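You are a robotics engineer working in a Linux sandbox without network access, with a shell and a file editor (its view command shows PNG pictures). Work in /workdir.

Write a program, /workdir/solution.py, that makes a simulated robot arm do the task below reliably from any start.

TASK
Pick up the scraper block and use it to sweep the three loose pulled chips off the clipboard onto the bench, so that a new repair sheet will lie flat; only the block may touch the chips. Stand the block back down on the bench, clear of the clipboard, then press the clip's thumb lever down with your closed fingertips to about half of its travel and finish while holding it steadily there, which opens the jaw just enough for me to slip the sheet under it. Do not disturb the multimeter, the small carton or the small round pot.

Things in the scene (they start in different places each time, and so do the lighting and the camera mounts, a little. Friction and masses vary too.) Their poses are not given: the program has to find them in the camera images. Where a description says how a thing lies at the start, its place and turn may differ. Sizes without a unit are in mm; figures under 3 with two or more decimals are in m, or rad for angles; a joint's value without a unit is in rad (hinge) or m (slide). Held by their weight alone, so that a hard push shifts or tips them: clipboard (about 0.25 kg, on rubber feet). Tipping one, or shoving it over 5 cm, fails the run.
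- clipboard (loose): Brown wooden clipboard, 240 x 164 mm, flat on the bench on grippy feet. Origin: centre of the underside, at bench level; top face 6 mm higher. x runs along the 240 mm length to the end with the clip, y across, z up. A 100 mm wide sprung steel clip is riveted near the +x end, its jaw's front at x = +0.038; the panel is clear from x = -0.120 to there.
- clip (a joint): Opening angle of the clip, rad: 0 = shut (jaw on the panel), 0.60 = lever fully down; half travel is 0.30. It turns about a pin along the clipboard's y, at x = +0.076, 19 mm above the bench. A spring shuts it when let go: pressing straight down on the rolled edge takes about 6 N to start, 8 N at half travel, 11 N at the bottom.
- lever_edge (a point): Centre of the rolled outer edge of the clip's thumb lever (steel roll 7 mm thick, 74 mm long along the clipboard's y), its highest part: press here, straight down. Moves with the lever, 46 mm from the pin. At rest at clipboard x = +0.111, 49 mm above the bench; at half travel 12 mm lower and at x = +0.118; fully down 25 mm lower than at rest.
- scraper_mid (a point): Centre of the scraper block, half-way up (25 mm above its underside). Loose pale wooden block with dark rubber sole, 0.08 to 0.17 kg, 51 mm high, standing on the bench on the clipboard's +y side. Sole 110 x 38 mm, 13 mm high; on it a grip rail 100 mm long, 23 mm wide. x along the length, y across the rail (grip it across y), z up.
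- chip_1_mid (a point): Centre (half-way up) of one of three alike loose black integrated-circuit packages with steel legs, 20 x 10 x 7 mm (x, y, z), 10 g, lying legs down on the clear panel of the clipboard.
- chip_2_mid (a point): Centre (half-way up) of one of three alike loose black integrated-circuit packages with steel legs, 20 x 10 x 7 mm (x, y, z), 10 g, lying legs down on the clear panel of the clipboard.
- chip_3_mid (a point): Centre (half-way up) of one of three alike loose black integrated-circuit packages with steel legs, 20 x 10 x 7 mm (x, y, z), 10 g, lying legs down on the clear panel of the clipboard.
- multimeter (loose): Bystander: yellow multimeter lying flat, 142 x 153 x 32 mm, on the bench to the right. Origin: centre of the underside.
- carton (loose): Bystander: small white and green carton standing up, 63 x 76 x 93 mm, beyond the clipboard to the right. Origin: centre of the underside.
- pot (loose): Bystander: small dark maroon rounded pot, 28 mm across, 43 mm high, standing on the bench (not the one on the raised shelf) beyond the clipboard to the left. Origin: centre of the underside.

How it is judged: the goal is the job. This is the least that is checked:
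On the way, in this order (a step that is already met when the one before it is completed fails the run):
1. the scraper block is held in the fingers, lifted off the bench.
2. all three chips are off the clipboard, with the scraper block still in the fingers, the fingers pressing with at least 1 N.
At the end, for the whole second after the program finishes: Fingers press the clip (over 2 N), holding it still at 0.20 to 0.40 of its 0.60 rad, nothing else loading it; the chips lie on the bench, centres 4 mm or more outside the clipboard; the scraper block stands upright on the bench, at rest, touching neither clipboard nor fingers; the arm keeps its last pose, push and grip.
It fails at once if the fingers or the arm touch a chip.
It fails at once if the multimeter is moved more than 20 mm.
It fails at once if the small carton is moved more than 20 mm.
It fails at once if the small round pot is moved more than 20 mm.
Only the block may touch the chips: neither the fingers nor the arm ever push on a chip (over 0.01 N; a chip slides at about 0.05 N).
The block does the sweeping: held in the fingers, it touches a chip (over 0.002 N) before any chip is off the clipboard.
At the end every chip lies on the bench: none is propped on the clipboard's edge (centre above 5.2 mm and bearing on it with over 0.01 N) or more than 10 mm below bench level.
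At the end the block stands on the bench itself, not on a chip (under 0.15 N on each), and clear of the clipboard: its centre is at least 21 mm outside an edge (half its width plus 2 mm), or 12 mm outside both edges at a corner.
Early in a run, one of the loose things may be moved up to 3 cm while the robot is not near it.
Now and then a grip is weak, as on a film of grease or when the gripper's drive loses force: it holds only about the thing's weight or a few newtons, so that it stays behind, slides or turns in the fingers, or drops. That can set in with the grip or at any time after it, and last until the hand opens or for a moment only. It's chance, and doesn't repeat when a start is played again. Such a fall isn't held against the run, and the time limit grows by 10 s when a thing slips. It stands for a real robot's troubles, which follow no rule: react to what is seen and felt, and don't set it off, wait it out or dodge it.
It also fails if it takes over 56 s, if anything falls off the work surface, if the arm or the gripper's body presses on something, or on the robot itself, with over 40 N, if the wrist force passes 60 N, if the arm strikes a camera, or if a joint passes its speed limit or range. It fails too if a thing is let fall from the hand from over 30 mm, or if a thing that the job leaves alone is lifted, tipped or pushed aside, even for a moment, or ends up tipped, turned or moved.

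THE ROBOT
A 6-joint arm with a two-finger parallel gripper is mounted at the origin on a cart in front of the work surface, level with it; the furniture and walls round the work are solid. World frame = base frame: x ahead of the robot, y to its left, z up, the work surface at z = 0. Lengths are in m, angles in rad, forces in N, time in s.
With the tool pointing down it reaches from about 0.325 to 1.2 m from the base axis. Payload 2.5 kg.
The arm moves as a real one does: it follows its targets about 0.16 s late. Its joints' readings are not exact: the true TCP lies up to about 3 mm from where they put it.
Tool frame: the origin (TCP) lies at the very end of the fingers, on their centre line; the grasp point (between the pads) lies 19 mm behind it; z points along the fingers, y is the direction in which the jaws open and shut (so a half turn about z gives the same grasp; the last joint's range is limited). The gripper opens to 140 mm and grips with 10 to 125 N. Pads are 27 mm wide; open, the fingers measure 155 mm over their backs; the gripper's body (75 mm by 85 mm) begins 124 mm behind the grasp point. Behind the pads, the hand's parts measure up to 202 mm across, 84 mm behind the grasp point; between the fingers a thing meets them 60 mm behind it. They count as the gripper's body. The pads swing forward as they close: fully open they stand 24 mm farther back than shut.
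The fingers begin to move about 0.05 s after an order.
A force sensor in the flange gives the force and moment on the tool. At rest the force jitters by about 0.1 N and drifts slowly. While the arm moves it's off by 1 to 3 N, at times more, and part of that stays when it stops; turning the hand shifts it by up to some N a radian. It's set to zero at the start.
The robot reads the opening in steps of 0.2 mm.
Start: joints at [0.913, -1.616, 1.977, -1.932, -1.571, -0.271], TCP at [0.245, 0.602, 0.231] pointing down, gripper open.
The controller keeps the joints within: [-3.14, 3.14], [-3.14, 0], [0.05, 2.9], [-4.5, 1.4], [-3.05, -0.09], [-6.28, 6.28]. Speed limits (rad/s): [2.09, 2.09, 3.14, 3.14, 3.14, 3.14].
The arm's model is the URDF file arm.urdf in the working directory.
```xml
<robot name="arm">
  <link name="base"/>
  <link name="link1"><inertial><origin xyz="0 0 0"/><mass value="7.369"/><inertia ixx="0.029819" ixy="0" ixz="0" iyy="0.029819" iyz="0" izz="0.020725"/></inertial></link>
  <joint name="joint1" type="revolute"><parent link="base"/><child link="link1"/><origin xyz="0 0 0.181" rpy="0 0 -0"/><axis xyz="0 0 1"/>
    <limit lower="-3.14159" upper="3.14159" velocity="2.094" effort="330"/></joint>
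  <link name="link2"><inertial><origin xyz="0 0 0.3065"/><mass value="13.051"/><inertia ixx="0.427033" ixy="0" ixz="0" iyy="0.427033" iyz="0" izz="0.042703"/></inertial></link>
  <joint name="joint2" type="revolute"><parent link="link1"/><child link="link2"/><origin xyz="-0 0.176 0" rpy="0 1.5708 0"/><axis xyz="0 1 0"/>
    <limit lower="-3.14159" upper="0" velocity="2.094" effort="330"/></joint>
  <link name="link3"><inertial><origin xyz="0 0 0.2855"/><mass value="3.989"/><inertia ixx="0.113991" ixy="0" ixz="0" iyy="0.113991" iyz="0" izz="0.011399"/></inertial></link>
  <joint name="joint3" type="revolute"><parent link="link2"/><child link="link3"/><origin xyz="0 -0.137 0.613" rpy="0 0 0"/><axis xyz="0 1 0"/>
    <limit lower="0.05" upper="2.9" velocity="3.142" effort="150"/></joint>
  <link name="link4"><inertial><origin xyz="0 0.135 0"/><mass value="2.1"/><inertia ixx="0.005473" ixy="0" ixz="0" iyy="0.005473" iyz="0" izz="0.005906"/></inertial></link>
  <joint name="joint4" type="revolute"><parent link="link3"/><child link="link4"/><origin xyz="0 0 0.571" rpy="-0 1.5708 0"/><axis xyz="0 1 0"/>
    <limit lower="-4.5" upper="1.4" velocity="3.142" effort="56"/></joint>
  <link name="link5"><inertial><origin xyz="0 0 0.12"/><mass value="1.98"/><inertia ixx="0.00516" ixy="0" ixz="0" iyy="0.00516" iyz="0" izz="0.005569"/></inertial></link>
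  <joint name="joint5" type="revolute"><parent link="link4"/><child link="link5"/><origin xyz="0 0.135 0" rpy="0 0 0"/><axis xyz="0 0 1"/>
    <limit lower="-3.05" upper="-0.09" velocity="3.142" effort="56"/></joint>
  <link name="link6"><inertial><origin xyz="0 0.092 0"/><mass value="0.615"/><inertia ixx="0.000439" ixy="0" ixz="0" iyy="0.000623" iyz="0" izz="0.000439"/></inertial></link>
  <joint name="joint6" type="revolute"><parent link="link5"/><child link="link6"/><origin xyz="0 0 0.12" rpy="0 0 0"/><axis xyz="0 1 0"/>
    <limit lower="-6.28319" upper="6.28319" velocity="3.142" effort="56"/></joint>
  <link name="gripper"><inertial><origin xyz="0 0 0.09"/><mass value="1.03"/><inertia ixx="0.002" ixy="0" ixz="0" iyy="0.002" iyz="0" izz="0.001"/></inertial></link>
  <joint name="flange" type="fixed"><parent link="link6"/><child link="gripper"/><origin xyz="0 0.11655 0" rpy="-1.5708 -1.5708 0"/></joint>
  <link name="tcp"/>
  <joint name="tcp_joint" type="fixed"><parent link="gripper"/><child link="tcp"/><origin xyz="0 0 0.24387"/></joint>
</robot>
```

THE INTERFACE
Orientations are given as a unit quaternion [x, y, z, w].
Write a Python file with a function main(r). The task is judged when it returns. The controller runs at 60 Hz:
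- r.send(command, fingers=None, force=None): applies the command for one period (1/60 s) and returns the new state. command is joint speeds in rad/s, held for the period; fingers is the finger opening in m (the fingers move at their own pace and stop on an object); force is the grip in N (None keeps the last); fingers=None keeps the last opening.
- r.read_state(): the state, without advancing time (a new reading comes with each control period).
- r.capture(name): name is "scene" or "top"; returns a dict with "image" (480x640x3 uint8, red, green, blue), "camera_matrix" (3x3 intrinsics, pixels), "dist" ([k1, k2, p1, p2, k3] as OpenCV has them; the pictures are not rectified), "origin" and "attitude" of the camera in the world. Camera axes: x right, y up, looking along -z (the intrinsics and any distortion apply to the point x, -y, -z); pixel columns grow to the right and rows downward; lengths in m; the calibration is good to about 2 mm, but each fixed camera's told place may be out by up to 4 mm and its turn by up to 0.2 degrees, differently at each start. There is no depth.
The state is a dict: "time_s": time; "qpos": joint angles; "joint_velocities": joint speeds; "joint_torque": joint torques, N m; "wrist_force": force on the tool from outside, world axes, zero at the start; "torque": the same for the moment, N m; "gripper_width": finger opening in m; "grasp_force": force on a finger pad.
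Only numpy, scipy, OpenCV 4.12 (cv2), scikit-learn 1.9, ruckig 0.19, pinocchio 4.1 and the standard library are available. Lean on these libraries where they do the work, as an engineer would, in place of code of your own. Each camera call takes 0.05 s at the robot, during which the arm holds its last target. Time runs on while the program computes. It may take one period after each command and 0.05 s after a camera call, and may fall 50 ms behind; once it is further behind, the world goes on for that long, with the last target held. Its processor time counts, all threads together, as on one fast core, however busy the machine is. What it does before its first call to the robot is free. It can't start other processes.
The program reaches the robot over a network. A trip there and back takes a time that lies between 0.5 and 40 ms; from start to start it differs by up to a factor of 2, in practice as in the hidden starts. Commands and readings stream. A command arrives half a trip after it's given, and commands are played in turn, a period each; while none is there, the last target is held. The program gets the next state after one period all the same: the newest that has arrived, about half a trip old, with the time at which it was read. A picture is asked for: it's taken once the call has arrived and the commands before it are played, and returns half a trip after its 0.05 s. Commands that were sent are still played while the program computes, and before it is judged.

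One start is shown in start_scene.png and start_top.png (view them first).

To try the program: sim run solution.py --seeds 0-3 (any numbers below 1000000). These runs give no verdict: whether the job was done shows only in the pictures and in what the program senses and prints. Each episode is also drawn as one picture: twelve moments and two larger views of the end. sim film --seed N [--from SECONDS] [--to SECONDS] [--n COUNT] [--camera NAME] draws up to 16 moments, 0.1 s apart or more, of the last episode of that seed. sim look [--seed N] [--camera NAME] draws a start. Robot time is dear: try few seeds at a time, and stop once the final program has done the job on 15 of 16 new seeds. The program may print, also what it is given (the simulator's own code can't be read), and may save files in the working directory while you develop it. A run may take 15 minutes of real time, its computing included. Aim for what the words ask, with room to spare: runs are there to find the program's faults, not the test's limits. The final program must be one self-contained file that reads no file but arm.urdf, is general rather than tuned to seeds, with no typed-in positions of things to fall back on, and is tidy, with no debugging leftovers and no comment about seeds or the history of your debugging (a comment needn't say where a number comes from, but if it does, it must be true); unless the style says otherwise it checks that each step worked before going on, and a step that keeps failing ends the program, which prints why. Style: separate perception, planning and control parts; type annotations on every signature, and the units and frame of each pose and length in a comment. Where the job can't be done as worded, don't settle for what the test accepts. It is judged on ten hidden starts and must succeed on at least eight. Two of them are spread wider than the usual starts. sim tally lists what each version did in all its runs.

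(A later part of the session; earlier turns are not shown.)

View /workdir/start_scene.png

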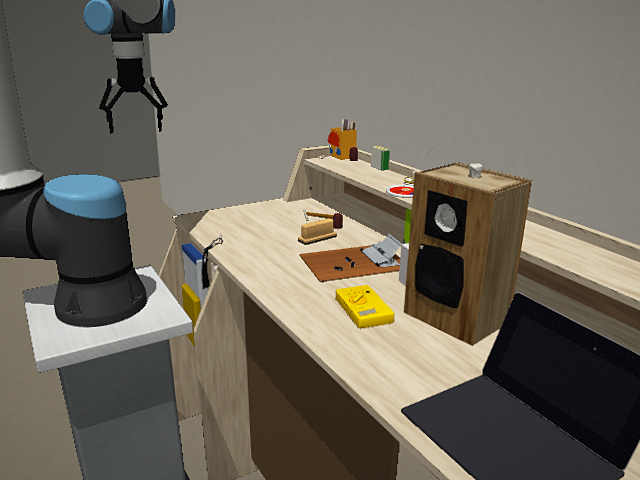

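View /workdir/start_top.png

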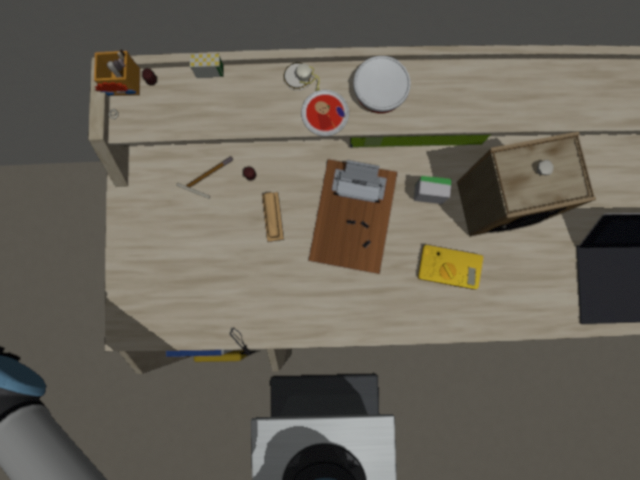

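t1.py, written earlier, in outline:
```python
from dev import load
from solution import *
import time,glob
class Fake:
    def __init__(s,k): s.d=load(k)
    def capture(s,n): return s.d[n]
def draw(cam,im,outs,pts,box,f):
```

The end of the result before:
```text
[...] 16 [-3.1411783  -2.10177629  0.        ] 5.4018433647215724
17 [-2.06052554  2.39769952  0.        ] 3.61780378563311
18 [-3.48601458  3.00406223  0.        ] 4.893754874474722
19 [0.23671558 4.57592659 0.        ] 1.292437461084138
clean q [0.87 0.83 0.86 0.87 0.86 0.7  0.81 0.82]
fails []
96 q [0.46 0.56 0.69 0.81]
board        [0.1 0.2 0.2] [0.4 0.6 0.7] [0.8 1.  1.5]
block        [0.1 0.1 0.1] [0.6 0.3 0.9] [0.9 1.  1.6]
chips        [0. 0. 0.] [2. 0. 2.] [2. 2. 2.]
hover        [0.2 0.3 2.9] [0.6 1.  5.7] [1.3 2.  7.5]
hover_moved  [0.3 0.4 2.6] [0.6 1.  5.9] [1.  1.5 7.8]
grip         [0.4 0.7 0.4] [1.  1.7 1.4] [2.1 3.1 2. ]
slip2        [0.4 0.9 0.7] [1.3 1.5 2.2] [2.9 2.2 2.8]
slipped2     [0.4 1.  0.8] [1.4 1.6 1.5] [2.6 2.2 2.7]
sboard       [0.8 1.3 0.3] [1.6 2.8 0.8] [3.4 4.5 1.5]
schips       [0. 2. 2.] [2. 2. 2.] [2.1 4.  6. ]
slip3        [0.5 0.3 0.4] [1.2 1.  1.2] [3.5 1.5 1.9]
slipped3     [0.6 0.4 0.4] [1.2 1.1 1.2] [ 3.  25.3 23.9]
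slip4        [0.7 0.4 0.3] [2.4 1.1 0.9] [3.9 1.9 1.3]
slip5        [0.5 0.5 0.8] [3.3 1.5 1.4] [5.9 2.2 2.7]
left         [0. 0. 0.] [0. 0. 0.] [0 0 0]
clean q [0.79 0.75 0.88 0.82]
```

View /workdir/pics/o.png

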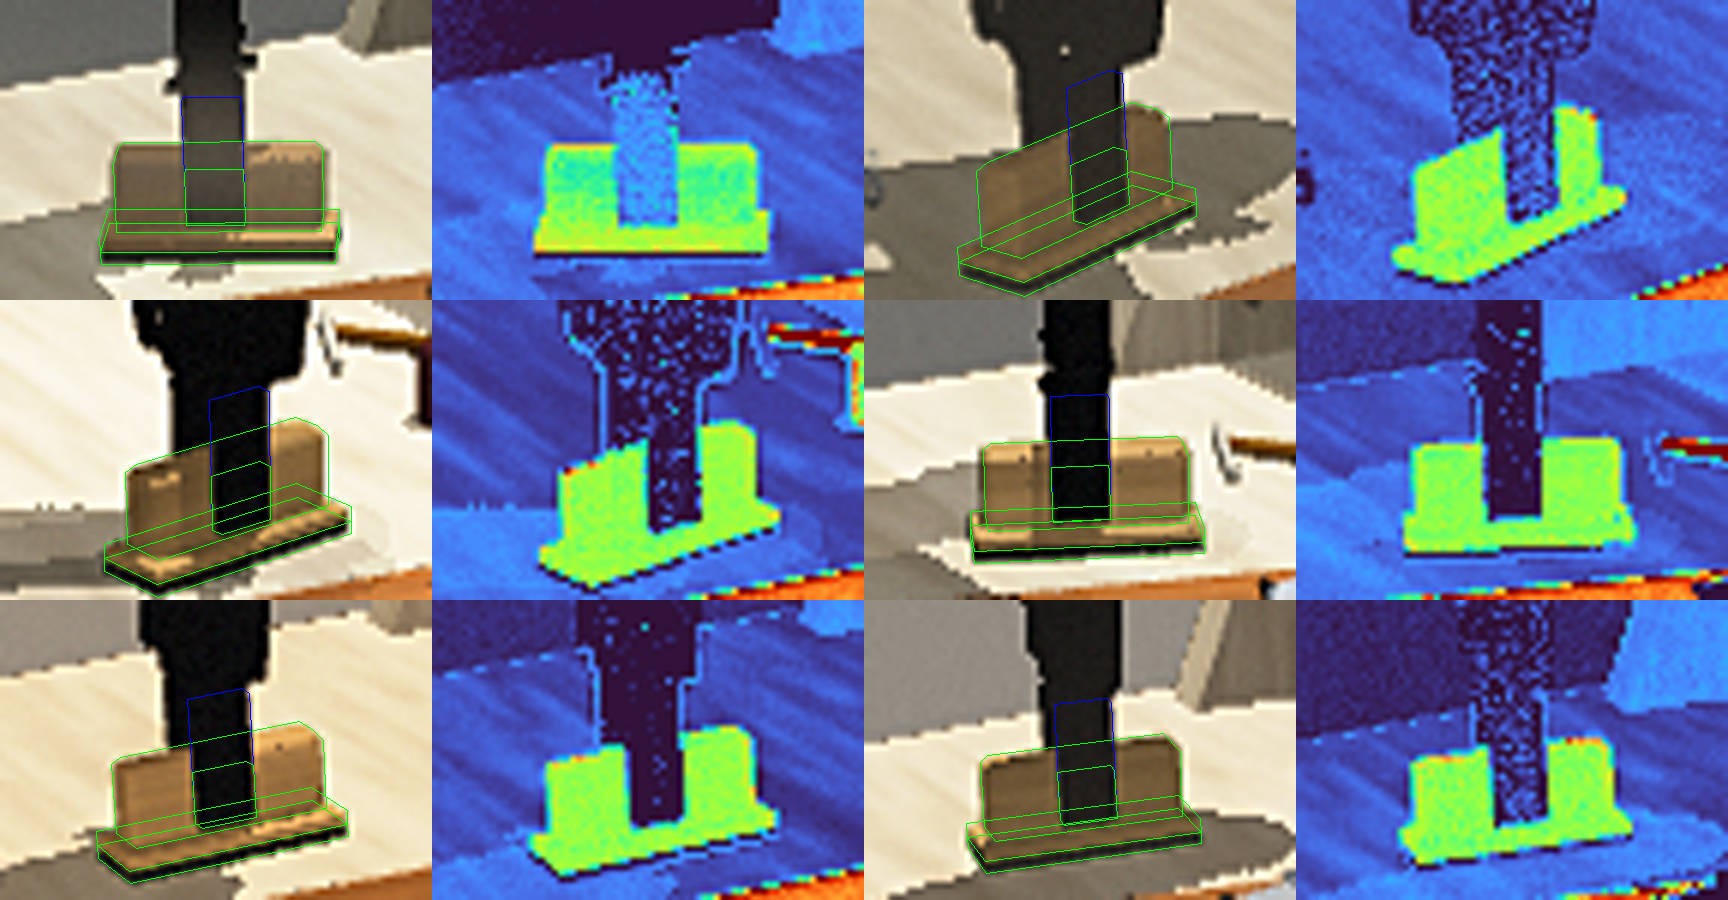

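```bash
cd /workdir; cat > t8.py <<'E'
from t1 import *
for k in range(12):
    r=Fake(k); top,sc=Camera(r,'top'),Camera(r,'scene'); s=first_survey(top,sc); b0=refine_board(sc,s.board)[0]; im0=r.d['scene']['image']; o=[]
    for x in (.09,.05):
        u=int(sc.project(s.board.shifted(x).origin)[0]); e=int(sc.project(np.array([.67,-.33,.05]))[0])
        im=im0.copy(); im[:,u:u+60]=im0[:,e+3:e+63]; r.d['scene']=dict(r.d['scene'],image=im)
        top,sc=Camera(r,'top'),Camera(r,'scene'); s=first_survey(top,sc); b,q=refine_board(sc,s.board); c=find_chips(sc,b,.008)
        o.append(((s.board.to_local(b.origin)[:2]*1e3).round(1),round(b.yaw-s.board.yaw,3),round(q,2),(c.max(0)[:2]*1e3).round()))
    print(k,o)
E
python t8.py | sed 's/np.float64//g;s/array//g'; awk 'length>120{print FILENAME": "FNR": "length}' solution.py; sed -n '105,2000p' solution.py | head -330
```

```bash
cd /workdir; cat src/d_ctrl.py src/e_task.py
```

```text
0 [(([-1. , -2.3]), (-0.005), 0.66, ([26., 26.])), (([-1.4, -1.6]), (-0.003), 0.56, ([26., 26.]))]
1 [(([-0.4, -3.3]), (0.005), 0.68, ([-4., 16.])), (([-0.9, -2.7]), (0.004), 0.61, ([30., 16.]))]
2 [(([-0.8, -5.2]), (-0.001), 0.63, ([-2., 35.])), (([-1.3, -5.8]), (-0.003), 0.57, ([30., 35.]))]
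3 [(([-0.6, -1.1]), (-0.011), 0.66, ([-11.,  23.])), (([0.6, 0.7]), (-0.004), 0.58, ([25., 23.]))]
4 [(([ 1.2, -2.5]), (0.008), 0.73, ([-6., 28.])), (([-1.3, -6.8]), (-0.001), 0.63, ([30., 28.]))]
5 [(([ 1.3, -1.9]), (0.002), 0.64, ([-15.,  34.])), (([ 0.7, -1.7]), (0.002), 0.6, ([29., 34.]))]
6 [(([-0.3, -0.2]), (-0.004), 0.69, ([-15.,  31.])), (([-1.5, -0.1]), (-0.009), 0.64, ([28., 31.]))]
7 [(([-0.8, -1.2]), (0.008), 0.62, ([-3., 25.])), (([-1.2, -2.3]), (-0.002), 0.62, ([29., 25.]))]
8 [(([ 1. , -2.2]), (-0.012), 0.67, ([24., 21.])), (([ 1. , -1.5]), (0.0), 0.71, ([-2., 21.]))]
9 [(([-0.4, -1.7]), (0.003), 0.69, ([26., 33.])), (([-0.9, -1.8]), (-0.003), 0.73, ([ 6., 31.]))]
10 [(([-0. , -2.7]), (-0.0), 0.72, ([-17.,  28.])), (([-0.2, -1.3]), (0.001), 0.71, ([29., 28.]))]
11 [(([ 0.3, -2.9]), (-0.007), 0.72, ([-8., 25.])), (([ 0.9, -1.6]), (-0.006), 0.68, ([-8., 25.]))]
solution.py: 805: 127
    return np.linalg.norm(np.maximum(excess, 0.0), axis=-1) + np.minimum(excess.max(axis=-1), 0.0)


def support_height(block: Pose, board: Pose) -> float:
    """World height (m) of the block's origin if it stands there: on the board, the bench or both."""
    overhang = outside(board.to_local(block.origin), BOARD_HALF_X, BOARD_HALF_Y)
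    return float(np.interp(overhang, (-SOLE_HALF_Y, SOLE_HALF_Y), (BOARD_TOP, 0.0)))


def nearest_half_turn(yaw: float, reference: float) -> float:
    """The yaw (rad) equal to `yaw` up to half turns that lies nearest to `reference`."""
    return reference + (yaw - reference + np.pi / 2) % np.pi - np.pi / 2


# ======================================================================================
# Perception
#
# Things are told apart by "warmth", log(red / blue), which shadows hardly change. It is
# scaled so that the bench is 0 and the clipboard 1; the block then lies about half-way,
# the steel clip and the chips at or below 0 and the multimeter far above 1. Poses come
# from fitting each thing's projected outline to the pixels of its warmth.
# ======================================================================================

SEARCH_X, SEARCH_Y = (0.30, 0.78), (-0.46, 0.48)  # m, world: the area that is searched
BLOCK_WARMTH = 0.57
NOISE_FLOOR = 8.0  # grey levels added before taking logarithms
HAZE_REMOVED = 0.75  # share taken off: the haze thins when the arm shades the bench
SUBPIXELS = 3
GOOD_MATCH = 0.2  # least mean likeness inside a fitted outline
OBSTACLE_HEIGHT = 0.025  # m, world: the level at which bystanders are mapped

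# An outline is painted from convex solids in turn: (corners in m, what the solid shows).
HIDDEN, WOOD, RUBBER, FINGER = range(4)
Outline = list[tuple[Array, int]]
STRIPE_KERNELS = {RUBBER: (5 * SUBPIXELS, 1), FINGER: (1, 17 * SUBPIXELS)}  # rows, columns: just wider than each

BOARD_SOLID = box(BOARD_HALF_X, BOARD_HALF_Y, BOARD_TOP / 2, BOARD_TOP)
JAW_SOLID = box(0.022, CLIP_HALF_Y, BOARD_TOP, BOARD_TOP + 0.006) + (JAW_X + 0.022, 0.0, 0.0)
LEVER_SOLID = np.array([(x, y, z) for y in (-LEVER_HALF_Y, LEVER_HALF_Y) for x, z in (
    (JAW_X, BOARD_TOP), (LEVER_X - 0.01, BOARD_TOP), (PIN_X, PIN_Z), (LEVER_X, LEVER_Z))])
RUBBER_SOLID = box(SOLE_HALF_X, SOLE_HALF_Y, 0.0, RUBBER_TOP)
SOLE_SOLID = box(SOLE_HALF_X, SOLE_HALF_Y, RUBBER_TOP, SOLE_TOP)
RAIL_SOLID = np.vstack([box(RAIL_HALF_X - 0.002, RAIL_HALF_Y, SOLE_TOP, RAIL_TOP - 0.004),  # rounded
                        box(RAIL_HALF_X - 0.005, RAIL_HALF_Y - 0.004, SOLE_TOP, RAIL_TOP)])


class Camera:
    """A fixed camera: its calibration and its latest picture."""

    def __init__(self, robot: Any, name: str) -> None:
        self._robot, self._name = robot, name
        shot = robot.capture(name)
        self.origin = np.array(shot["origin"], float)  # m, world
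        self._axes = Rotation.from_quat(shot["attitude"]).as_matrix() * (1, -1, -1)  # OpenCV's, in world
        self._matrix, self._dist = np.array(shot["camera_matrix"]), np.array(shot["dist"])
        self._image = shot["image"].astype(np.float32)
        self._haze = np.zeros(self._image.shape[:2], np.float32)  # share of the bench's colour that smudges add
        self._bench_colour = np.median(self.sample(self._image, search_grid(0.01, 0.0)), axis=(0, 1))
        self._bench_level = float(np.log((self._bench_colour[0] + NOISE_FLOOR) / (self._bench_colour[2] + NOISE_FLOOR)))
        self._board_level = 1.0
        self._develop()

    def _red_and_blue(self, points: Array) -> tuple[Array, Array]:
        colours = self.sample(self._image, points) + NOISE_FLOOR
        return colours[..., 0], colours[..., 2]

    def _develop(self) -> None:
        logs = np.log(np.maximum(self._image - self._haze[..., None] * self._bench_colour, 0.0) + NOISE_FLOOR)
        self.warmth = (logs[..., 0] - logs[..., 2] - self._bench_level) / self._board_level
        self.redness = logs[..., 0] - logs[..., 1]
        self.brightness = np.ascontiguousarray(logs[..., 0])

    def shoot(self) -> None:
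        """Take a new picture."""
        self._image = self._robot.capture(self._name)["image"].astype(np.float32)
        self._develop()

    def learn_colours(self, board: Pose, block: Pose | None = None) -> None:
        """Scale warmth to the clipboard, and map the lens's haze from how it pales board and block (world poses)."""
        panel = board.to_world(grid((-0.108, 0.028), (-0.068, 0.068), 0.004, BOARD_TOP))
        red, blue = self._red_and_blue(panel)
        self._board_level = max(float(np.percentile(np.log(red / blue), 75)) - self._bench_level, 0.75)
        patches = [(panel, 1.0)]
        if block is not None:
            upright = grid((-0.038, 0.038), (0.010, 0.042), 0.002, 0.0)[..., (0, 2, 1)]
            patches.append((block.to_world(upright), BLOCK_WARMTH))

        sums = np.zeros((*self._haze.shape, 2), np.float32)  # weighted haze, weight
        for points, warmth in patches:
            red, blue = self._red_and_blue(points)
            ratio = np.exp(self._bench_level + warmth * self._board_level)
            haze = (ratio * blue - red) / (ratio * self._bench_colour[2] - self._bench_colour[0])
            haze = median_filter(haze, 9 if points is panel else 3)
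            columns, rows = np.rint(self.project(points)).astype(int).T
            np.add.at(sums, (rows, columns), np.stack([haze.T, np.ones_like(haze.T)], axis=-1))
        spread = cv2.GaussianBlur(sums, (0, 0), 3) + 0.03 * cv2.GaussianBlur(sums, (0, 0), 12)
        self._haze = HAZE_REMOVED * spread[..., 0] / (spread[..., 1] + 2e-4)
        self._develop()

    def correct(self, seen: Array, true: Array) -> None:
        """Turn the calibration so that what appeared at `seen` appears at `true` (m, world)."""
        turn, _ = Rotation.align_vectors([true - self.origin], [seen - self.origin])
        self._axes = turn.as_matrix() @ self._axes

    def project(self, points: Array) -> Array:
        """Pixels (..., 2) of points (..., 3), m, world."""
        local = (points - self.origin) @ self._axes
        x, y = local[..., 0] / local[..., 2], local[..., 1] / local[..., 2]
        k1, k2, p1, p2, k3 = self._dist
        r2 = x * x + y * y
        radial = 1 + r2 * (k1 + r2 * (k2 + r2 * k3))
        bent = np.stack([x * radial + 2 * p1 * x * y + p2 * (r2 + 2 * x * x),
                         y * radial + 2 * p2 * x * y + p1 * (r2 + 2 * y * y)], axis=-1)
        return bent * np.diag(self._matrix)[:2] + self._matrix[:2, 2]

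    def sample(self, channel: Array, points: Array) -> Array:
        """Values of a picture channel on a grid of points (rows, columns, 3), m, world."""
        pixels = self.project(points).astype(np.float32)
        return cv2.remap(channel, pixels, None, cv2.INTER_LINEAR, borderMode=cv2.BORDER_REPLICATE)


def grid(xs: tuple[float, float], ys: tuple[float, float], step: float, z: float) -> Array:
    """Level grid of points (rows along x, columns along y, 3), m."""
    x, y = np.meshgrid(np.arange(xs[0], xs[1] + step / 2, step),
                       np.arange(ys[0], ys[1] + step / 2, step), indexing="ij")
    return np.stack([x, y, np.full_like(x, z)], axis=-1)


def search_grid(step: float, z: float) -> Array:
    """Grid over the searched area at height z; m, world."""
    return grid(SEARCH_X, SEARCH_Y, step, z)


def like_board(warmth: Array) -> Array:
    """+1 for the clipboard's colour, -1 for other colours."""
    return np.clip(np.minimum((warmth - 0.5) / 0.3, (1.7 - warmth) / 0.2), -1, 1)


def like_block(warmth: Array) -> Array:
    """+1 for the block's colour, -1 for other colours."""
    return np.clip(np.minimum(warmth - 0.26, 0.78 - warmth) / 0.15, -1, 1)


def board_outline(board: Pose) -> Outline:
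    """The wood of the clipboard that the clip leaves in view; m, world."""
    parts = ((BOARD_SOLID, WOOD), (JAW_SOLID, HIDDEN), (LEVER_SOLID, HIDDEN))
    return [(board.to_world(solid), shows) for solid, shows in parts]


def block_outline(block: Pose, pitch: float = 0.0) -> Outline:
    """The block, pitched (rad) about the middle of its rail; m, world."""
    c, s = np.cos(pitch), np.sin(pitch)
    tilt = np.array([[c, 0.0, s], [0.0, 1.0, 0.0], [-s, 0.0, c]])
    pivot = np.array([0.0, 0.0, (SOLE_TOP + RAIL_TOP) / 2])
    parts = ((RUBBER_SOLID, RUBBER), (SOLE_SOLID, WOOD), (RAIL_SOLID, WOOD))
    return [(block.to_world((solid - pivot) @ tilt.T + pivot), shows) for solid, shows in parts]


def fit_outline(camera: Camera, likeness: Callable[[Array], Array], outline: Callable[[Array], Outline],
                steps: Sequence[float], dark_parts: Sequence[int] = ()) -> tuple[Array, float]:
    """Parameters, searched from zero in the given steps, that lay an outline best on its colour.

    Its `dark_parts` (RUBBER, FINGER) are also drawn to dark stripes of their width. The second
    result is the match: the mean likeness of the fitted wood, near 1 for a good fit.
    """
    unknowns = len(steps)
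    pixels = camera.project(np.vstack([solid for solid, _ in outline(np.zeros(unknowns))]))
    corner = np.floor(pixels.min(axis=0)) - 22
    size = ((np.ceil(pixels.max(axis=0)) + 22 - corner) * SUBPIXELS).astype(int)
    zoom = np.column_stack([np.eye(2), -corner]) * SUBPIXELS
    wood = likeness(cv2.warpAffine(camera.warmth, zoom, tuple(map(int, size))))
    brightness = cv2.warpAffine(camera.brightness, zoom, tuple(map(int, size)))
    scores = {WOOD: wood}
    for part in dark_parts:
        darkness = cv2.morphologyEx(brightness, cv2.MORPH_BLACKHAT, np.ones(STRIPE_KERNELS[part], np.uint8))
        scores[part] = 3 * np.tanh(darkness / 0.6)
        scores[WOOD] = scores[WOOD] - scores[part] / 3
    canvas = np.zeros(wood.shape, np.uint8)

    def paint(scaled: Array) -> float:
        canvas[:] = HIDDEN
        for solid, shows in outline(scaled * steps):
            corners = np.rint((camera.project(solid) - corner) * SUBPIXELS * 16).astype(np.int32)
            cv2.fillConvexPoly(canvas, cv2.convexHull(corners), shows, cv2.LINE_8, 4)
        return -sum(float(score.sum(where=canvas == shows)) for shows, score in scores.items())

    best = np.zeros(unknowns)
    for span in (1.0, -0.3):
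        simplex = best + span * np.vstack([np.zeros(unknowns), np.eye(unknowns)])
        best = minimize(paint, best, method="Nelder-Mead", options={
            "initial_simplex": simplex, "xatol": 0.03, "fatol": np.inf, "maxfev": 130}).x
    paint(best)
    return best * steps, cv2.mean(wood, (canvas == WOOD).astype(np.uint8))[0]


def best_placement(score: Array, points: Array, template: Callable[[Array], Array], reach: float,
                   yaws: Array) -> Pose:
    """World pose, on the bench, at which a template best matches a score sampled at `points`.

    The template gives a weight for points of its own frame up to `reach` (m) from its origin.
    """
    step = points[1, 0, 0] - points[0, 0, 0]
    reach = step * round(reach / step)
    around = grid((-reach, reach), (-reach, reach), step, 0.0)
    responses = np.array([
        cv2.filter2D(score, -1, template(Pose(0, 0, 0, yaw).to_local(around)).astype(np.float32),
                     borderType=cv2.BORDER_REPLICATE) for yaw in yaws])
    turn, row, column = np.unravel_index(responses.argmax(), responses.shape)
    return Pose(points[row, column, 0], points[row, column, 1], 0.0, float(yaws[turn]))


def search_board(top: Camera) -> Pose:
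    """Rough world pose of the clipboard: a reddish rectangle with a grey clip at one end."""
    def template(local: Array) -> Array:
        distance = outside(local, BOARD_HALF_X, BOARD_HALF_Y)
        clip = (local[..., 0] > JAW_X) & (np.abs(local[..., 1]) < CLIP_HALF_Y)
        return np.where((distance < 0) & ~clip, 1.0, -1.0 * (distance < 0.024))

    points = search_grid(0.008, BOARD_TOP)
    redness = top.sample(top.redness, points)
    score = np.clip(redness - np.median(redness), 0.0, 0.35)
    return best_placement(score, points, template, 0.17, np.radians(np.arange(-180, 180, 8)))


def refine_board(camera: Camera, guess: Pose) -> tuple[Pose, float]:
    """World pose of the clipboard, from a guess within a few centimetres, and the match."""
    def pose(p: Array) -> Pose:
        return guess.shifted(p[0], p[1], turn=p[2])

    found, quality = fit_outline(camera, like_board, lambda p: board_outline(pose(p)), (0.01, 0.01, 0.07))
    return pose(found), quality


def refine_block(camera: Camera, guess: Pose) -> tuple[Pose, float]:
    """World pose of the standing block, from a guess within a few centimetres, and the match."""
    def pose(p: Array) -> Pose:
        return guess.shifted(p[0], p[1], turn=p[2])

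    found, quality = fit_outline(camera, like_block, lambda p: block_outline(pose(p)), (0.01, 0.01, 0.12))
    return pose(found), quality


def search_block(top: Camera) -> Pose:
    """Rough world pose of the block: a lone bar of its colour and size."""
    def template(local: Array) -> Array:
        distance = outside(local, SOLE_HALF_X, SOLE_HALF_Y)
        return np.where(distance < 0, 1.0, -0.7 * ((distance > 0.005) & (distance < 0.021)))

    points = search_grid(0.004, RAIL_TOP / 2)
    score = np.interp(top.sample(top.warmth, points), (0.05, 0.4, 0.7, 0.85), (0, 1, 1, 0)).astype(np.float32)
    return best_placement(score, points, template, 0.08, np.radians(np.arange(-90, 90, 10)))


def finger_outline(camera: Camera, tool: Pose) -> Outline:
    """The finger that hides part of a held block from the camera; m, world."""
    side = np.sign(tool.to_local(camera.origin)[1])
    pad = tool.shifted(dy=side * (RAIL_HALF_Y + FINGER_THICKNESS / 2))
    return [(pad.to_world(box(PAD_HALF_X, FINGER_THICKNESS / 2, 0.0, height)), shows)
            for height, shows in ((0.06, HIDDEN), (0.025, FINGER))]


def measure_grip(scene: Camera, tool: Pose) -> tuple[Array, float] | None:
    """With the fingers shut on the block while it stands on the bench, compare picture and arm.

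    Returns the camera's error (seen minus true place, m, world) and how far the block's
    centre lies from the fingers along the tool's x (m); None if it cannot be made out.
    """
    def outline(p: Array) -> Outline:
        seen = tool.shifted(p[0], p[1], p[2])
        return block_outline(seen.shifted(p[3]).at_height(0.0)) + finger_outline(scene, seen)

    found, quality = fit_outline(scene, like_block, outline, (0.004, 0.006, 0.002, 0.004), dark_parts=(FINGER,))
    return (tool.axes @ (found[0], found[1], 0.0), float(found[3])) if quality >= GOOD_MATCH else None


@dataclass(frozen=True)
class Slip:
    """How the block has moved in the fingers; block frame."""

    along: float  # m
    up: float  # m
    pitch: float  # rad

    @property
    def sag(self) -> float:
        """How much lower (m) the block's lowest end hangs than it should."""
        return max(SOLE_HALF_X * abs(np.sin(self.pitch)) - self.up, 0.0)


def measure_slip(scene: Camera, tool: Pose, block: Pose) -> tuple[Slip, float]:
    """How a held block differs from its expected world pose, and the match."""
    def outline(p: Array) -> Outline:
        return block_outline(block.shifted(p[0], 0.0, p[1]), p[2]) + finger_outline(scene, tool)

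    found, quality = fit_outline(scene, like_block, outline, (0.005, -0.008, 0.12), dark_parts=(RUBBER,))
    return Slip(*found), quality


def find_chips(camera: Camera, board: Pose, border: float) -> Array:
    """Points (n, 3), m, board frame, covering the chips on the clear panel, its border (m) left out."""
    step = 0.002
    points = board.to_world(grid((-BOARD_HALF_X + border, JAW_X - 0.006),
                                 (-BOARD_HALF_Y + border, BOARD_HALF_Y - border), step, BOARD_TOP))
    warmth, brightness = camera.sample(camera.warmth, points), camera.sample(camera.brightness, points)
    around = median_filter(warmth[::3, ::3], 9).repeat(3, axis=0).repeat(3, axis=1)[:len(warmth), :warmth.shape[1]]
    black = binary_opening((warmth < 0.65 * around) & (brightness < np.median(brightness) - 0.1), np.ones((2, 2)))
    blobs, labels, stats, _ = cv2.connectedComponentsWithStats(black.astype(np.uint8))
    large = [k for k in range(1, blobs) if stats[k, cv2.CC_STAT_AREA] * step ** 2 > 40e-6
             and np.min(warmth[labels == k] / around[labels == k]) < 0.55]
    on_panel = points[np.isin(labels, large)]
    at_mid_height = on_panel + (camera.origin - on_panel) * (CHIP_HEIGHT / 2) / (camera.origin[2] - BOARD_TOP)
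    return board.to_local(at_mid_height)


def solid_parts(points: Array, marked: Array) -> Array:
    """The marked points (n, 3) of a grid, without specks and thin lines."""
    return points[binary_opening(marked, np.ones((3, 3)))]


def find_obstacles(top: Camera, board: Pose, block: Pose) -> Array:
    """Points (n, 3), m, world, on the coloured or wiry things other than clipboard and block."""
    known = np.zeros(top.warmth.shape, np.uint8)
    for solid, _ in board_outline(board) + block_outline(block):
        cv2.fillConvexPoly(known, cv2.convexHull(np.rint(top.project(solid)).astype(np.int32)), 1)
    points = search_grid(0.003, OBSTACLE_HEIGHT)
    warmth, redness = top.sample(top.warmth, points), top.sample(top.redness, points)
    coloured = (warmth > 0.35) | (warmth < -0.25) | (redness < np.median(redness) - 0.2)
    wiry = cv2.morphologyEx(top.sample(top.brightness, points), cv2.MORPH_BLACKHAT, np.ones((5, 5), np.uint8)) > 0.3
    apart = top.sample(cv2.distanceTransform(1 - known, cv2.DIST_L2, 3), points)  # pixels
    return np.vstack([solid_parts(points, coloured & (apart > 3)), points[wiry & (apart > 25)]])
```

```text
# ======================================================================================
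# Control
#
# The tool points down, or leans about its y axis. Its pose is the TCP's, with x along the
# pads' width, so that a held block has the tool's yaw.
# ======================================================================================

PERIOD = 1 / 60  # s
TOOL_DOWN = np.diag([1.0, -1.0, -1.0])
JOINT_SPEED_CAP = 0.7 * np.array([2.09, 2.09, 3.14, 3.14, 3.14, 3.14])  # rad/s
TURN_SPEED = 1.5  # rad/s
ACCELERATION = 1.0  # m/s^2
GRIP_FORCE, WEAK_GRIP = 60.0, 20.0  # N
BUMP_FORCE = 15.0  # N, a change that stops a move


class Arm:
    """Straight-line, force-watched motion of the tool, and the fingers."""

    def __init__(self, robot: Any) -> None:
        self._model = pin.buildModelFromUrdf("arm.urdf")
        self._data = self._model.createData()
        self._tcp = self._model.getFrameId("tcp")
        self._robot = robot
        self.state = robot.read_state()
        self._joints = np.array(self.state["qpos"], float)  # rad, the controller's target
        self._opening = float(self.state["gripper_width"])  # m, as ordered
        self._forces = deque([np.array(self.state["wrist_force"])], maxlen=12)
        self._lean = 0.0  # rad, the hand's top towards the tool's -x
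        self.target = self._forward(self._joints, 0.0)  # world

    def _forward(self, joints: Array, near_yaw: float) -> Pose:
        pin.framesForwardKinematics(self._model, self._data, joints)
        frame = self._data.oMf[self._tcp]
        yaw = np.arctan2(frame.rotation[1, 0], frame.rotation[0, 0])
        return Pose(*frame.translation, near_yaw + (yaw - near_yaw + np.pi) % (2 * np.pi) - np.pi)

    def _inverse(self, pose: Pose) -> Array:
        joints = self._joints.copy()
        rotation = pose.axes @ pin.rpy.rpyToMatrix(0.0, -self._lean, 0.0) @ TOOL_DOWN
        for _ in range(2):
            jacobian = pin.computeFrameJacobian(self._model, self._data, joints, self._tcp, pin.LOCAL_WORLD_ALIGNED)
            frame = pin.updateFramePlacement(self._model, self._data, self._tcp)
            error = np.concatenate([pose.origin - frame.translation, pin.log3(rotation @ frame.rotation.T)])
            joints += np.linalg.solve(jacobian, error)
        if np.any(joints < self._model.lowerPositionLimit) or np.any(joints > self._model.upperPositionLimit):
            raise Failure(f"the tool pose {pose} is out of reach")
        return joints

    @property
    def pose(self) -> Pose:
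        """Measured world pose of the tool."""
        return self._forward(np.array(self.state["qpos"]), self.target.yaw)

    @property
    def width(self) -> float:
        """Measured opening of the fingers, m."""
        return float(self.state["gripper_width"])

    @property
    def grip(self) -> float:
        """Measured force on a finger pad, N."""
        return float(self.state["grasp_force"])

    def force(self, samples: int = 2) -> Array:
        """Force on the tool, N, world, averaged over the latest readings."""
        return np.mean(list(self._forces)[-samples:], axis=0)

    def step(self, pose: Pose) -> None:
        """Aim the tool at a world pose for one period."""
        speeds = (self._inverse(pose) - self._joints) / PERIOD
        speeds /= max(1.0, np.max(np.abs(speeds) / JOINT_SPEED_CAP))
        self._joints += speeds * PERIOD
        self.target = pose
        self.state = self._robot.send(speeds, fingers=self._opening, force=GRIP_FORCE)
        self._forces.append(np.array(self.state["wrist_force"]))

    def hold(self, duration: float) -> None:
        """Keep the target for a time, s."""
        for _ in range(round(duration / PERIOD)):
            self.step(self.target)

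    def settle(self) -> None:
        """Wait until the tool has caught up with its target."""
        for _ in range(45):
            self.step(self.target)
            pose = self.pose
            if np.linalg.norm(pose.origin - self.target.origin) < 0.0005 and abs(pose.yaw - self.target.yaw) < 0.005:
                return

    def _travel(self, goal: Pose, lean: float, speed: float, stop: Callable[[], bool], linger: float = 0.0) -> bool:
        """Go straight to a world pose and lean (rad) at a speed (m/s), and linger there (s).

        If `stop` fires on the way, halt where the tool is and return True.
        """
        start = np.append(self.target.origin, (self.target.yaw, self._lean))
        change = np.append(goal.origin, (goal.yaw, lean)) - start
        length, turn = max(np.linalg.norm(change[:3]), 1e-4), max(np.linalg.norm(change[3:]), 1e-3)
        request, profile = InputParameter(1), Trajectory(1)
        request.current_position, request.target_position = [0.0], [1.0]
        request.max_velocity = [min(speed / length, TURN_SPEED / turn)]
        request.max_acceleration = [min(ACCELERATION / length, 4 * TURN_SPEED / turn)]
        request.max_jerk = [12 * request.max_acceleration[0]]
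        Ruckig(1).calculate(request, profile)
        for time in np.arange(1, np.ceil((profile.duration + linger) / PERIOD) + 1) * PERIOD:
            *pose, self._lean = start + change * profile.at_time(min(time, profile.duration))[0][0]
            self.step(Pose(*pose))
            if stop():
                self.step(self.pose)
                return True
        return False

    def move(self, goal: Pose, speed: float, limit: float = BUMP_FORCE, gripping: bool = False,
             lean: float | None = None) -> bool:
        """Move to a world pose at a speed (m/s), changing to a new lean (rad) if one is given.

        A change of force above `limit` (N) stops the move as a setback. If `gripping`, a weak
        grip stops it too. Returns whether it arrived.
        """
        before, peak = self.force(4), 0.0

        def stop() -> bool:
            nonlocal peak
            peak = max(peak, float(np.linalg.norm(self.force(3) - before)))
            return peak > limit or (gripping and self.grip < WEAK_GRIP)

        halted = self._travel(goal, self._lean if lean is None else lean, speed, stop)
        if peak > limit:
            self.settle()
            raise Setback(f"the tool met {peak:.0f} N of resistance at {self.pose}")
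        return not halted

    def probe(self, lowest: float, speed: float, threshold: float) -> float | None:
        """Descend (m/s) until the tool is pushed up by `threshold` (N) or is at world height `lowest` (m).

        Returns the tool's world height (m) at the touch, or None without one.
        """
        self.settle()
        self.hold(0.1)
        before = self.force(6)[2]
        touched = self._travel(self.target.at_height(lowest), self._lean, speed,
                               lambda: self.force()[2] - before > threshold, linger=0.25)
        return self.target.z if touched else None

    def order_fingers(self, opening: float) -> None:
        """Set the opening (m) that the fingers go to during the next motion."""
        self._opening = opening

    def move_fingers(self, opening: float) -> None:
        """Order an opening (m) and wait until the fingers stand still."""
        self._opening = opening
        widths = deque(maxlen=8)
        self.hold(0.15)
        for _ in range(150):
            self.step(self.target)
            widths.append(self.width)
            if len(widths) == widths.maxlen and np.ptp(widths) < 0.0005:
                return


# ======================================================================================
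# The job
# ======================================================================================

GRASP_HEIGHT = 0.019  # m, fingertips above the block's underside
HOVER_HEIGHT = 0.080  # m, world: fingertips above the block and the lever
LIFT_HEIGHT = 0.035  # m, first lift of the block, to see that it comes along
CARRY_PITCH, SWEEP_PITCH = 0.12, 0.06  # rad, how far the block may hang out of level
SWEEP_GAP = 0.0012  # m, between sole and panel
TRAVEL_SPEED, CARRY_SPEED, SWEEP_SPEED = 0.5, 0.2, 0.1  # m/s
TOUCH_SPEED, TOUCH_FORCE = 0.005, 2.5  # m/s, N
PRESS_LEAN = 0.2  # rad, keeps the hand away from the shelf behind the clipboard
PRESS_YIELD = 0.00012  # m/N, how the fingertips give way to sideways drag
MAX_STROKES, MAX_SETBACKS, MAX_REGRIPS = 3, 3, 3


class Job:
    """Look, do the next thing that the bench needs, and look again."""

    def __init__(self, robot: Any) -> None:
        self.arm = Arm(robot)
        self.top, self.scene = Camera(robot, "top"), Camera(robot, "scene")
        self.lookout = self.arm.target  # tool, world: out of the way of both cameras
        self.survey = first_survey(self.top, self.scene)
        self.home = self.survey.block  # world: a free place for the block
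        self.calibrated = False
        self.strokes = self.setbacks = 0
        self.along, self.below = 0.0, GRASP_HEIGHT  # m, tool frame: where the held block's origin is

    def report(self, text: str) -> None:
        """Print a line of progress."""
        print(f"{self.arm.state['time_s']:5.1f} s  {text}")

    def run(self) -> None:
        """Do the whole job, or raise Failure."""
        if len(self.survey.chips) == 0:
            raise Failure("no chips are seen on the clipboard")
        for turn in count():
            try:
                if turn > 0:
                    self.look()
                if not stands_clear(self.survey.block, self.survey.board):
                    self.pick_up()
                    self.park()
                elif len(self.survey.chips) > 0:
                    if self.strokes == MAX_STROKES:
                        raise Failure(f"chips stay on the clipboard after {MAX_STROKES} strokes")
                    self.pick_up()
                    self.sweep()
                    self.park()
                else:
                    self.press()
                    return
            except Setback as setback:
                self.report(f"setback: {setback}")
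                self.withdraw()
                self.setbacks += 1
                if self.setbacks > MAX_SETBACKS:
                    raise Failure(f"too many setbacks, the last: {setback}") from setback
            if turn > MAX_STROKES + 2 * MAX_SETBACKS:
                raise Failure("the block will not stand clear of the clipboard")

    def look(self) -> None:
        """Move the empty hand aside and survey the bench."""
        self.arm.move(Pose(*self.lookout.origin, self.arm.target.yaw), TRAVEL_SPEED, lean=0.0)
        self.top.shoot()
        self.survey = survey_bench(self.top, search_board(self.top))
        gap = gap_to_board(self.survey.block, self.survey.board)
        self.report(f"{'chips' if len(self.survey.chips) else 'no chips'} on the clipboard, block {gap * 1000:.0f} mm from it")

    # ---- handling the block ----

    def held_block(self) -> Pose:
        """World pose at which the held block should be."""
        return self.arm.pose.shifted(self.along, 0.0, -self.below)

    def tool_for(self, block: Pose) -> Pose:
        """World pose of the tool that puts the held block at a world pose."""
        return block.shifted(-self.along, 0.0, self.below)

    def has_rail(self) -> bool:
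        """Whether the fingers stand at the rail's width."""
        return abs(self.arm.width - 2 * RAIL_HALF_Y) < 0.005

    def pick_up(self) -> None:
        """Grip the block across its rail and lift it."""
        arm, block = self.arm, self.survey.block
        block = block.shifted(turn=nearest_half_turn(block.yaw, 0.0) - block.yaw)
        on_bench = stands_clear(block, self.survey.board)
        arm.order_fingers(plan_opening(block, self.survey.obstacles))
        arm.move(block.at_height(HOVER_HEIGHT), TRAVEL_SPEED)
        arm.settle()
        if on_bench:
            block = self.recheck_block(block)
            self.home = block
        self.close_on(block)
        if on_bench:
            self.calibrate()
        arm.move(arm.target.shifted(dz=LIFT_HEIGHT), 0.12)
        self.with_regrips(self.check_hold)
        self.report("block lifted")

    def close_on(self, block: Pose) -> None:
        """Bring the open fingers down round the rail of the block (world pose) and shut them."""
        arm = self.arm
        arm.move(block.shifted(dz=GRASP_HEIGHT), 0.08)
        arm.settle()
        arm.move_fingers(0.0)
        if not self.has_rail():
            raise Setback(f"the fingers closed to {arm.width * 1000:.0f} mm, not on the rail")
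        self.along, self.below = 0.0, arm.pose.z - block.z

    def with_regrips(self, action: Callable[[], Any]) -> Any:
        """Do something with the held block; after a slip, stand it down, grip it anew and try again."""
        for _ in range(MAX_REGRIPS):
            try:
                return action()
            except Slipped as slip:
                self.report(f"gripping anew: {slip}")
            block = self.release()
            self.close_on(block)
            self.arm.move(self.tool_for(block.at_height(CARRY_HEIGHT + BOARD_TOP)), 0.12)
        return action()

    def recheck_block(self, block: Pose) -> Pose:
        """With the hand just above it, follow the block (world pose) if it was moved since the survey."""
        self.scene.shoot()
        now, quality = refine_block(self.scene, block)
        moved = np.linalg.norm(now.origin - block.origin) > 0.007 or abs(now.yaw - block.yaw) > 0.15
        if quality < GOOD_MATCH or not moved:
            return block
        self.report(f"the block has moved from {block} to {now}")
        self.arm.order_fingers(plan_opening(now, self.survey.obstacles))
        self.arm.move(now.at_height(HOVER_HEIGHT), CARRY_SPEED)
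        return now

    def calibrate(self) -> None:
        """See where the gripped block sits in the hand and, the first time, align the cameras with the arm."""
        self.scene.shoot()
        measured = measure_grip(self.scene, self.arm.pose)
        if measured is None:
            self.report("the grip cannot be made out; the cameras stay as they are")
            return
        error, self.along = measured
        self.home = self.held_block().at_height(0.0)
        if not self.calibrated:
            for camera in (self.scene, self.top):
                camera.correct(self.home.origin + error, self.home.origin)
            self.survey = self.survey.translated(-error)
            self.calibrated = True
            self.report(f"cameras corrected by ({-error[0] * 1000:.1f}, {-error[1] * 1000:.1f}) mm")

    def see_slip(self) -> Slip:
        """Come to rest and see how the block has moved in the fingers; not at all, if it cannot be made out."""
        self.arm.settle()
        self.scene.shoot()
        slip, quality = measure_slip(self.scene, self.arm.pose, self.held_block())
        return slip if quality >= GOOD_MATCH else Slip(0.0, 0.0, 0.0)

    def check_hold(self, pitch_limit: float = CARRY_PITCH) -> Slip:
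        """Make sure that the block is held firmly and level to within a limit (rad)."""
        slip = self.see_slip()
        if not self.has_rail():
            raise Setback("the block is out of the fingers")
        if self.arm.grip < WEAK_GRIP:
            raise Slipped(f"the grip has fallen to {self.arm.grip:.0f} N")
        if abs(slip.up) > 0.007 or abs(slip.pitch) > pitch_limit:
            raise Slipped(f"the block has slid {-slip.up * 1000:.0f} mm and turned {slip.pitch:.2f} rad")
        if abs(slip.along) > 0.004:
            self.along += slip.along
        return slip

    def carry(self, goal: Pose) -> None:
        """Take the held block to carrying height above a world pose, checking it whenever the grip falters."""
        for _ in range(MAX_REGRIPS + 1):
            self.check_hold()
            route = plan_carry(self.held_block(), goal, self.survey.board, self.survey.obstacles)
            if all(self.arm.move(self.tool_for(point), CARRY_SPEED, limit=10.0, gripping=True) for point in route):
                return
            self.report("the grip faltered")
        raise Slipped("the grip keeps faltering")

    def park(self) -> None:
        """Stand the block on the bench, clear of the clipboard."""
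        place = plan_parking(self.home, self.survey.board, self.survey.obstacles, self.arm.target.yaw)
        self.with_regrips(lambda: self.carry(place))
        self.withdraw()
        self.report("block put down")

    def touch_down(self, slip: Slip, highest: float, lowest: float) -> float | None:
        """Lower the block, slipped as given, until it bears on a surface between two world heights (m).

        Returns the world height (m) that its origin has then by held_block, or None if nothing was felt.
        """
        near = highest + slip.sag + self.below + 0.003
        touch = self.arm.probe(near, 0.03, 2 * TOUCH_FORCE) if near < self.arm.target.z else None
        if touch is None:
            touch = self.arm.probe(lowest - max(slip.up, 0.0) + self.below - 0.003, TOUCH_SPEED, TOUCH_FORCE)
        return None if touch is None else touch - self.below

    def release(self) -> Pose:
        """Lower the block onto what is beneath it and open the fingers; returns its world pose."""
        slip = self.see_slip()
        block, board = self.held_block().shifted(slip.along), self.survey.board
        support = support_height(block, board)
        self.touch_down(slip, 0.0 if stands_clear(block, board) else BOARD_TOP, support)
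        self.arm.move_fingers(0.05)
        return block.at_height(support)

    def withdraw(self) -> None:
        """Free the fingers of whatever is between them, and rise."""
        arm = self.arm
        if self.has_rail():
            self.release()
        elif arm.width > 0.002:
            arm.move_fingers(max(arm.width, 0.06))
        arm.move(arm.target.at_height(max(HOVER_HEIGHT, arm.target.z)), CARRY_SPEED, limit=np.inf)

    # ---- sweeping ----

    def refresh_survey(self) -> None:
        """Bring clipboard, chips and multimeter up to date; the arm now hides part of the top view."""
        board = self.survey.board
        seen, quality = refine_board(self.scene, board)
        if quality < GOOD_MATCH:
            return
        chips = find_chips(self.scene, seen, 0.008)
        if np.any(np.abs(board.to_local(seen.origin)) > (0.005, 0.009, np.inf)) or abs(seen.yaw - board.yaw) > 0.03:
            self.report(f"the clipboard has moved from {board} to {seen}")
            board = seen
        self.top.shoot()
        self.survey = Survey(board, self.survey.block, chips if len(chips) else self.survey.chips,
                             np.vstack([self.survey.obstacles, find_multimeter(self.top)]))

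    def sweep(self) -> None:
        """Find the panel with the sole, then push the chips over the edge, just clear of the panel."""
        arm = self.arm
        self.refresh_survey()
        board = self.survey.board
        start, end = plan_stroke(board, self.survey.chips, self.survey.obstacles, arm.target.yaw)
        height = self.with_regrips(lambda: self.reach_panel(start)) + SWEEP_GAP
        arm.move(self.tool_for(start.at_height(height)), 0.03, limit=np.inf)
        arm.settle()
        self.strokes += 1
        try:
            arm.move(self.tool_for(end.at_height(height)), SWEEP_SPEED, limit=7.0)
            arm.settle()
            self.report("stroke done")
        except Setback as snag:
            self.report(f"stroke cut short: {snag}")
        back = Pose(*(self.held_block().origin + 0.02 * board.axes[:, 1]), end.yaw)
        arm.move(self.tool_for(back.at_height(CARRY_HEIGHT)), SWEEP_SPEED, limit=np.inf)

    def reach_panel(self, place: Pose) -> float:
        """Carry the block to a world pose; returns the height (m, as the arm measures it) of the panel there."""
        self.carry(place)
        slip = self.check_hold(SWEEP_PITCH)
        if gap_to_board(place, self.survey.board) > -0.008:
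            return BOARD_TOP + slip.sag
        height = self.touch_down(slip, BOARD_TOP, BOARD_TOP)
        if height is None:
            raise Slipped("the block does not bear on the panel")
        if height > BOARD_TOP + max(-slip.up, 0.0) + 0.002:
            raise Slipped("the block touches down too early")
        return height

    # ---- pressing ----

    def press(self) -> None:
        """Touch the lever's roll with the closed fingertips and take it to half travel."""
        arm, board = self.arm, self.survey.board
        lever = board.shifted(LEVER_X, dz=LEVER_Z + ROLL_RADIUS, turn=nearest_half_turn(board.yaw, 0.0) - board.yaw)
        arm.order_fingers(0.0)
        arm.move(lever.at_height(HOVER_HEIGHT), TRAVEL_SPEED, lean=PRESS_LEAN)
        arm.move(lever.shifted(dz=0.007), 0.06)
        arm.settle()
        arm.hold(0.1)
        unloaded = arm.force(6)
        height = arm.probe(lever.z - 0.005, 0.008, TOUCH_FORCE)
        if height is None:
            raise Setback("the fingertips missed the lever")

        touch = lever.at_height(height)
        trim = np.zeros(3)  # m, world: relieves drag and makes up for the arm's give
        for angle in HALF_TRAVEL * np.array([0.25, 0.5, 0.75, 1.0, 1.0]):
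            goal = plan_press(touch, board, angle)
            arm.move(Pose(*(goal.origin + trim), goal.yaw), 0.015, limit=np.inf)
            arm.hold(0.3)
            load = arm.force(6) - unloaded
            if not 3.0 < load[2] < 16.0:
                raise Setback(f"the lever pushes back with {load[2]:.1f} N")
            trim += np.append(PRESS_YIELD * load[:2], 0.7 * (goal.z - arm.pose.z))
            trim = np.clip(trim, -0.002, 0.002)
        arm.hold(0.6)
        depth, load = height - arm.pose.z, arm.force(12) - unloaded
        if abs(arm.pose.z - goal.z) > 0.0015 or load[2] < 3.0:
            raise Setback(f"the lever is {depth * 1000:.1f} mm down with {load[2]:.1f} N")
        self.report(f"holding the lever {depth * 1000:.1f} mm down with {load[2]:.1f} N, "
                    f"{np.linalg.norm(load[:2]):.1f} N sideways")


def main(r: Any) -> None:
    """Entry point: do the job with the robot `r`."""
    try:
        Job(r).run()
    except (Failure, Setback) as error:
        print(f"Stopped: {error}")
```

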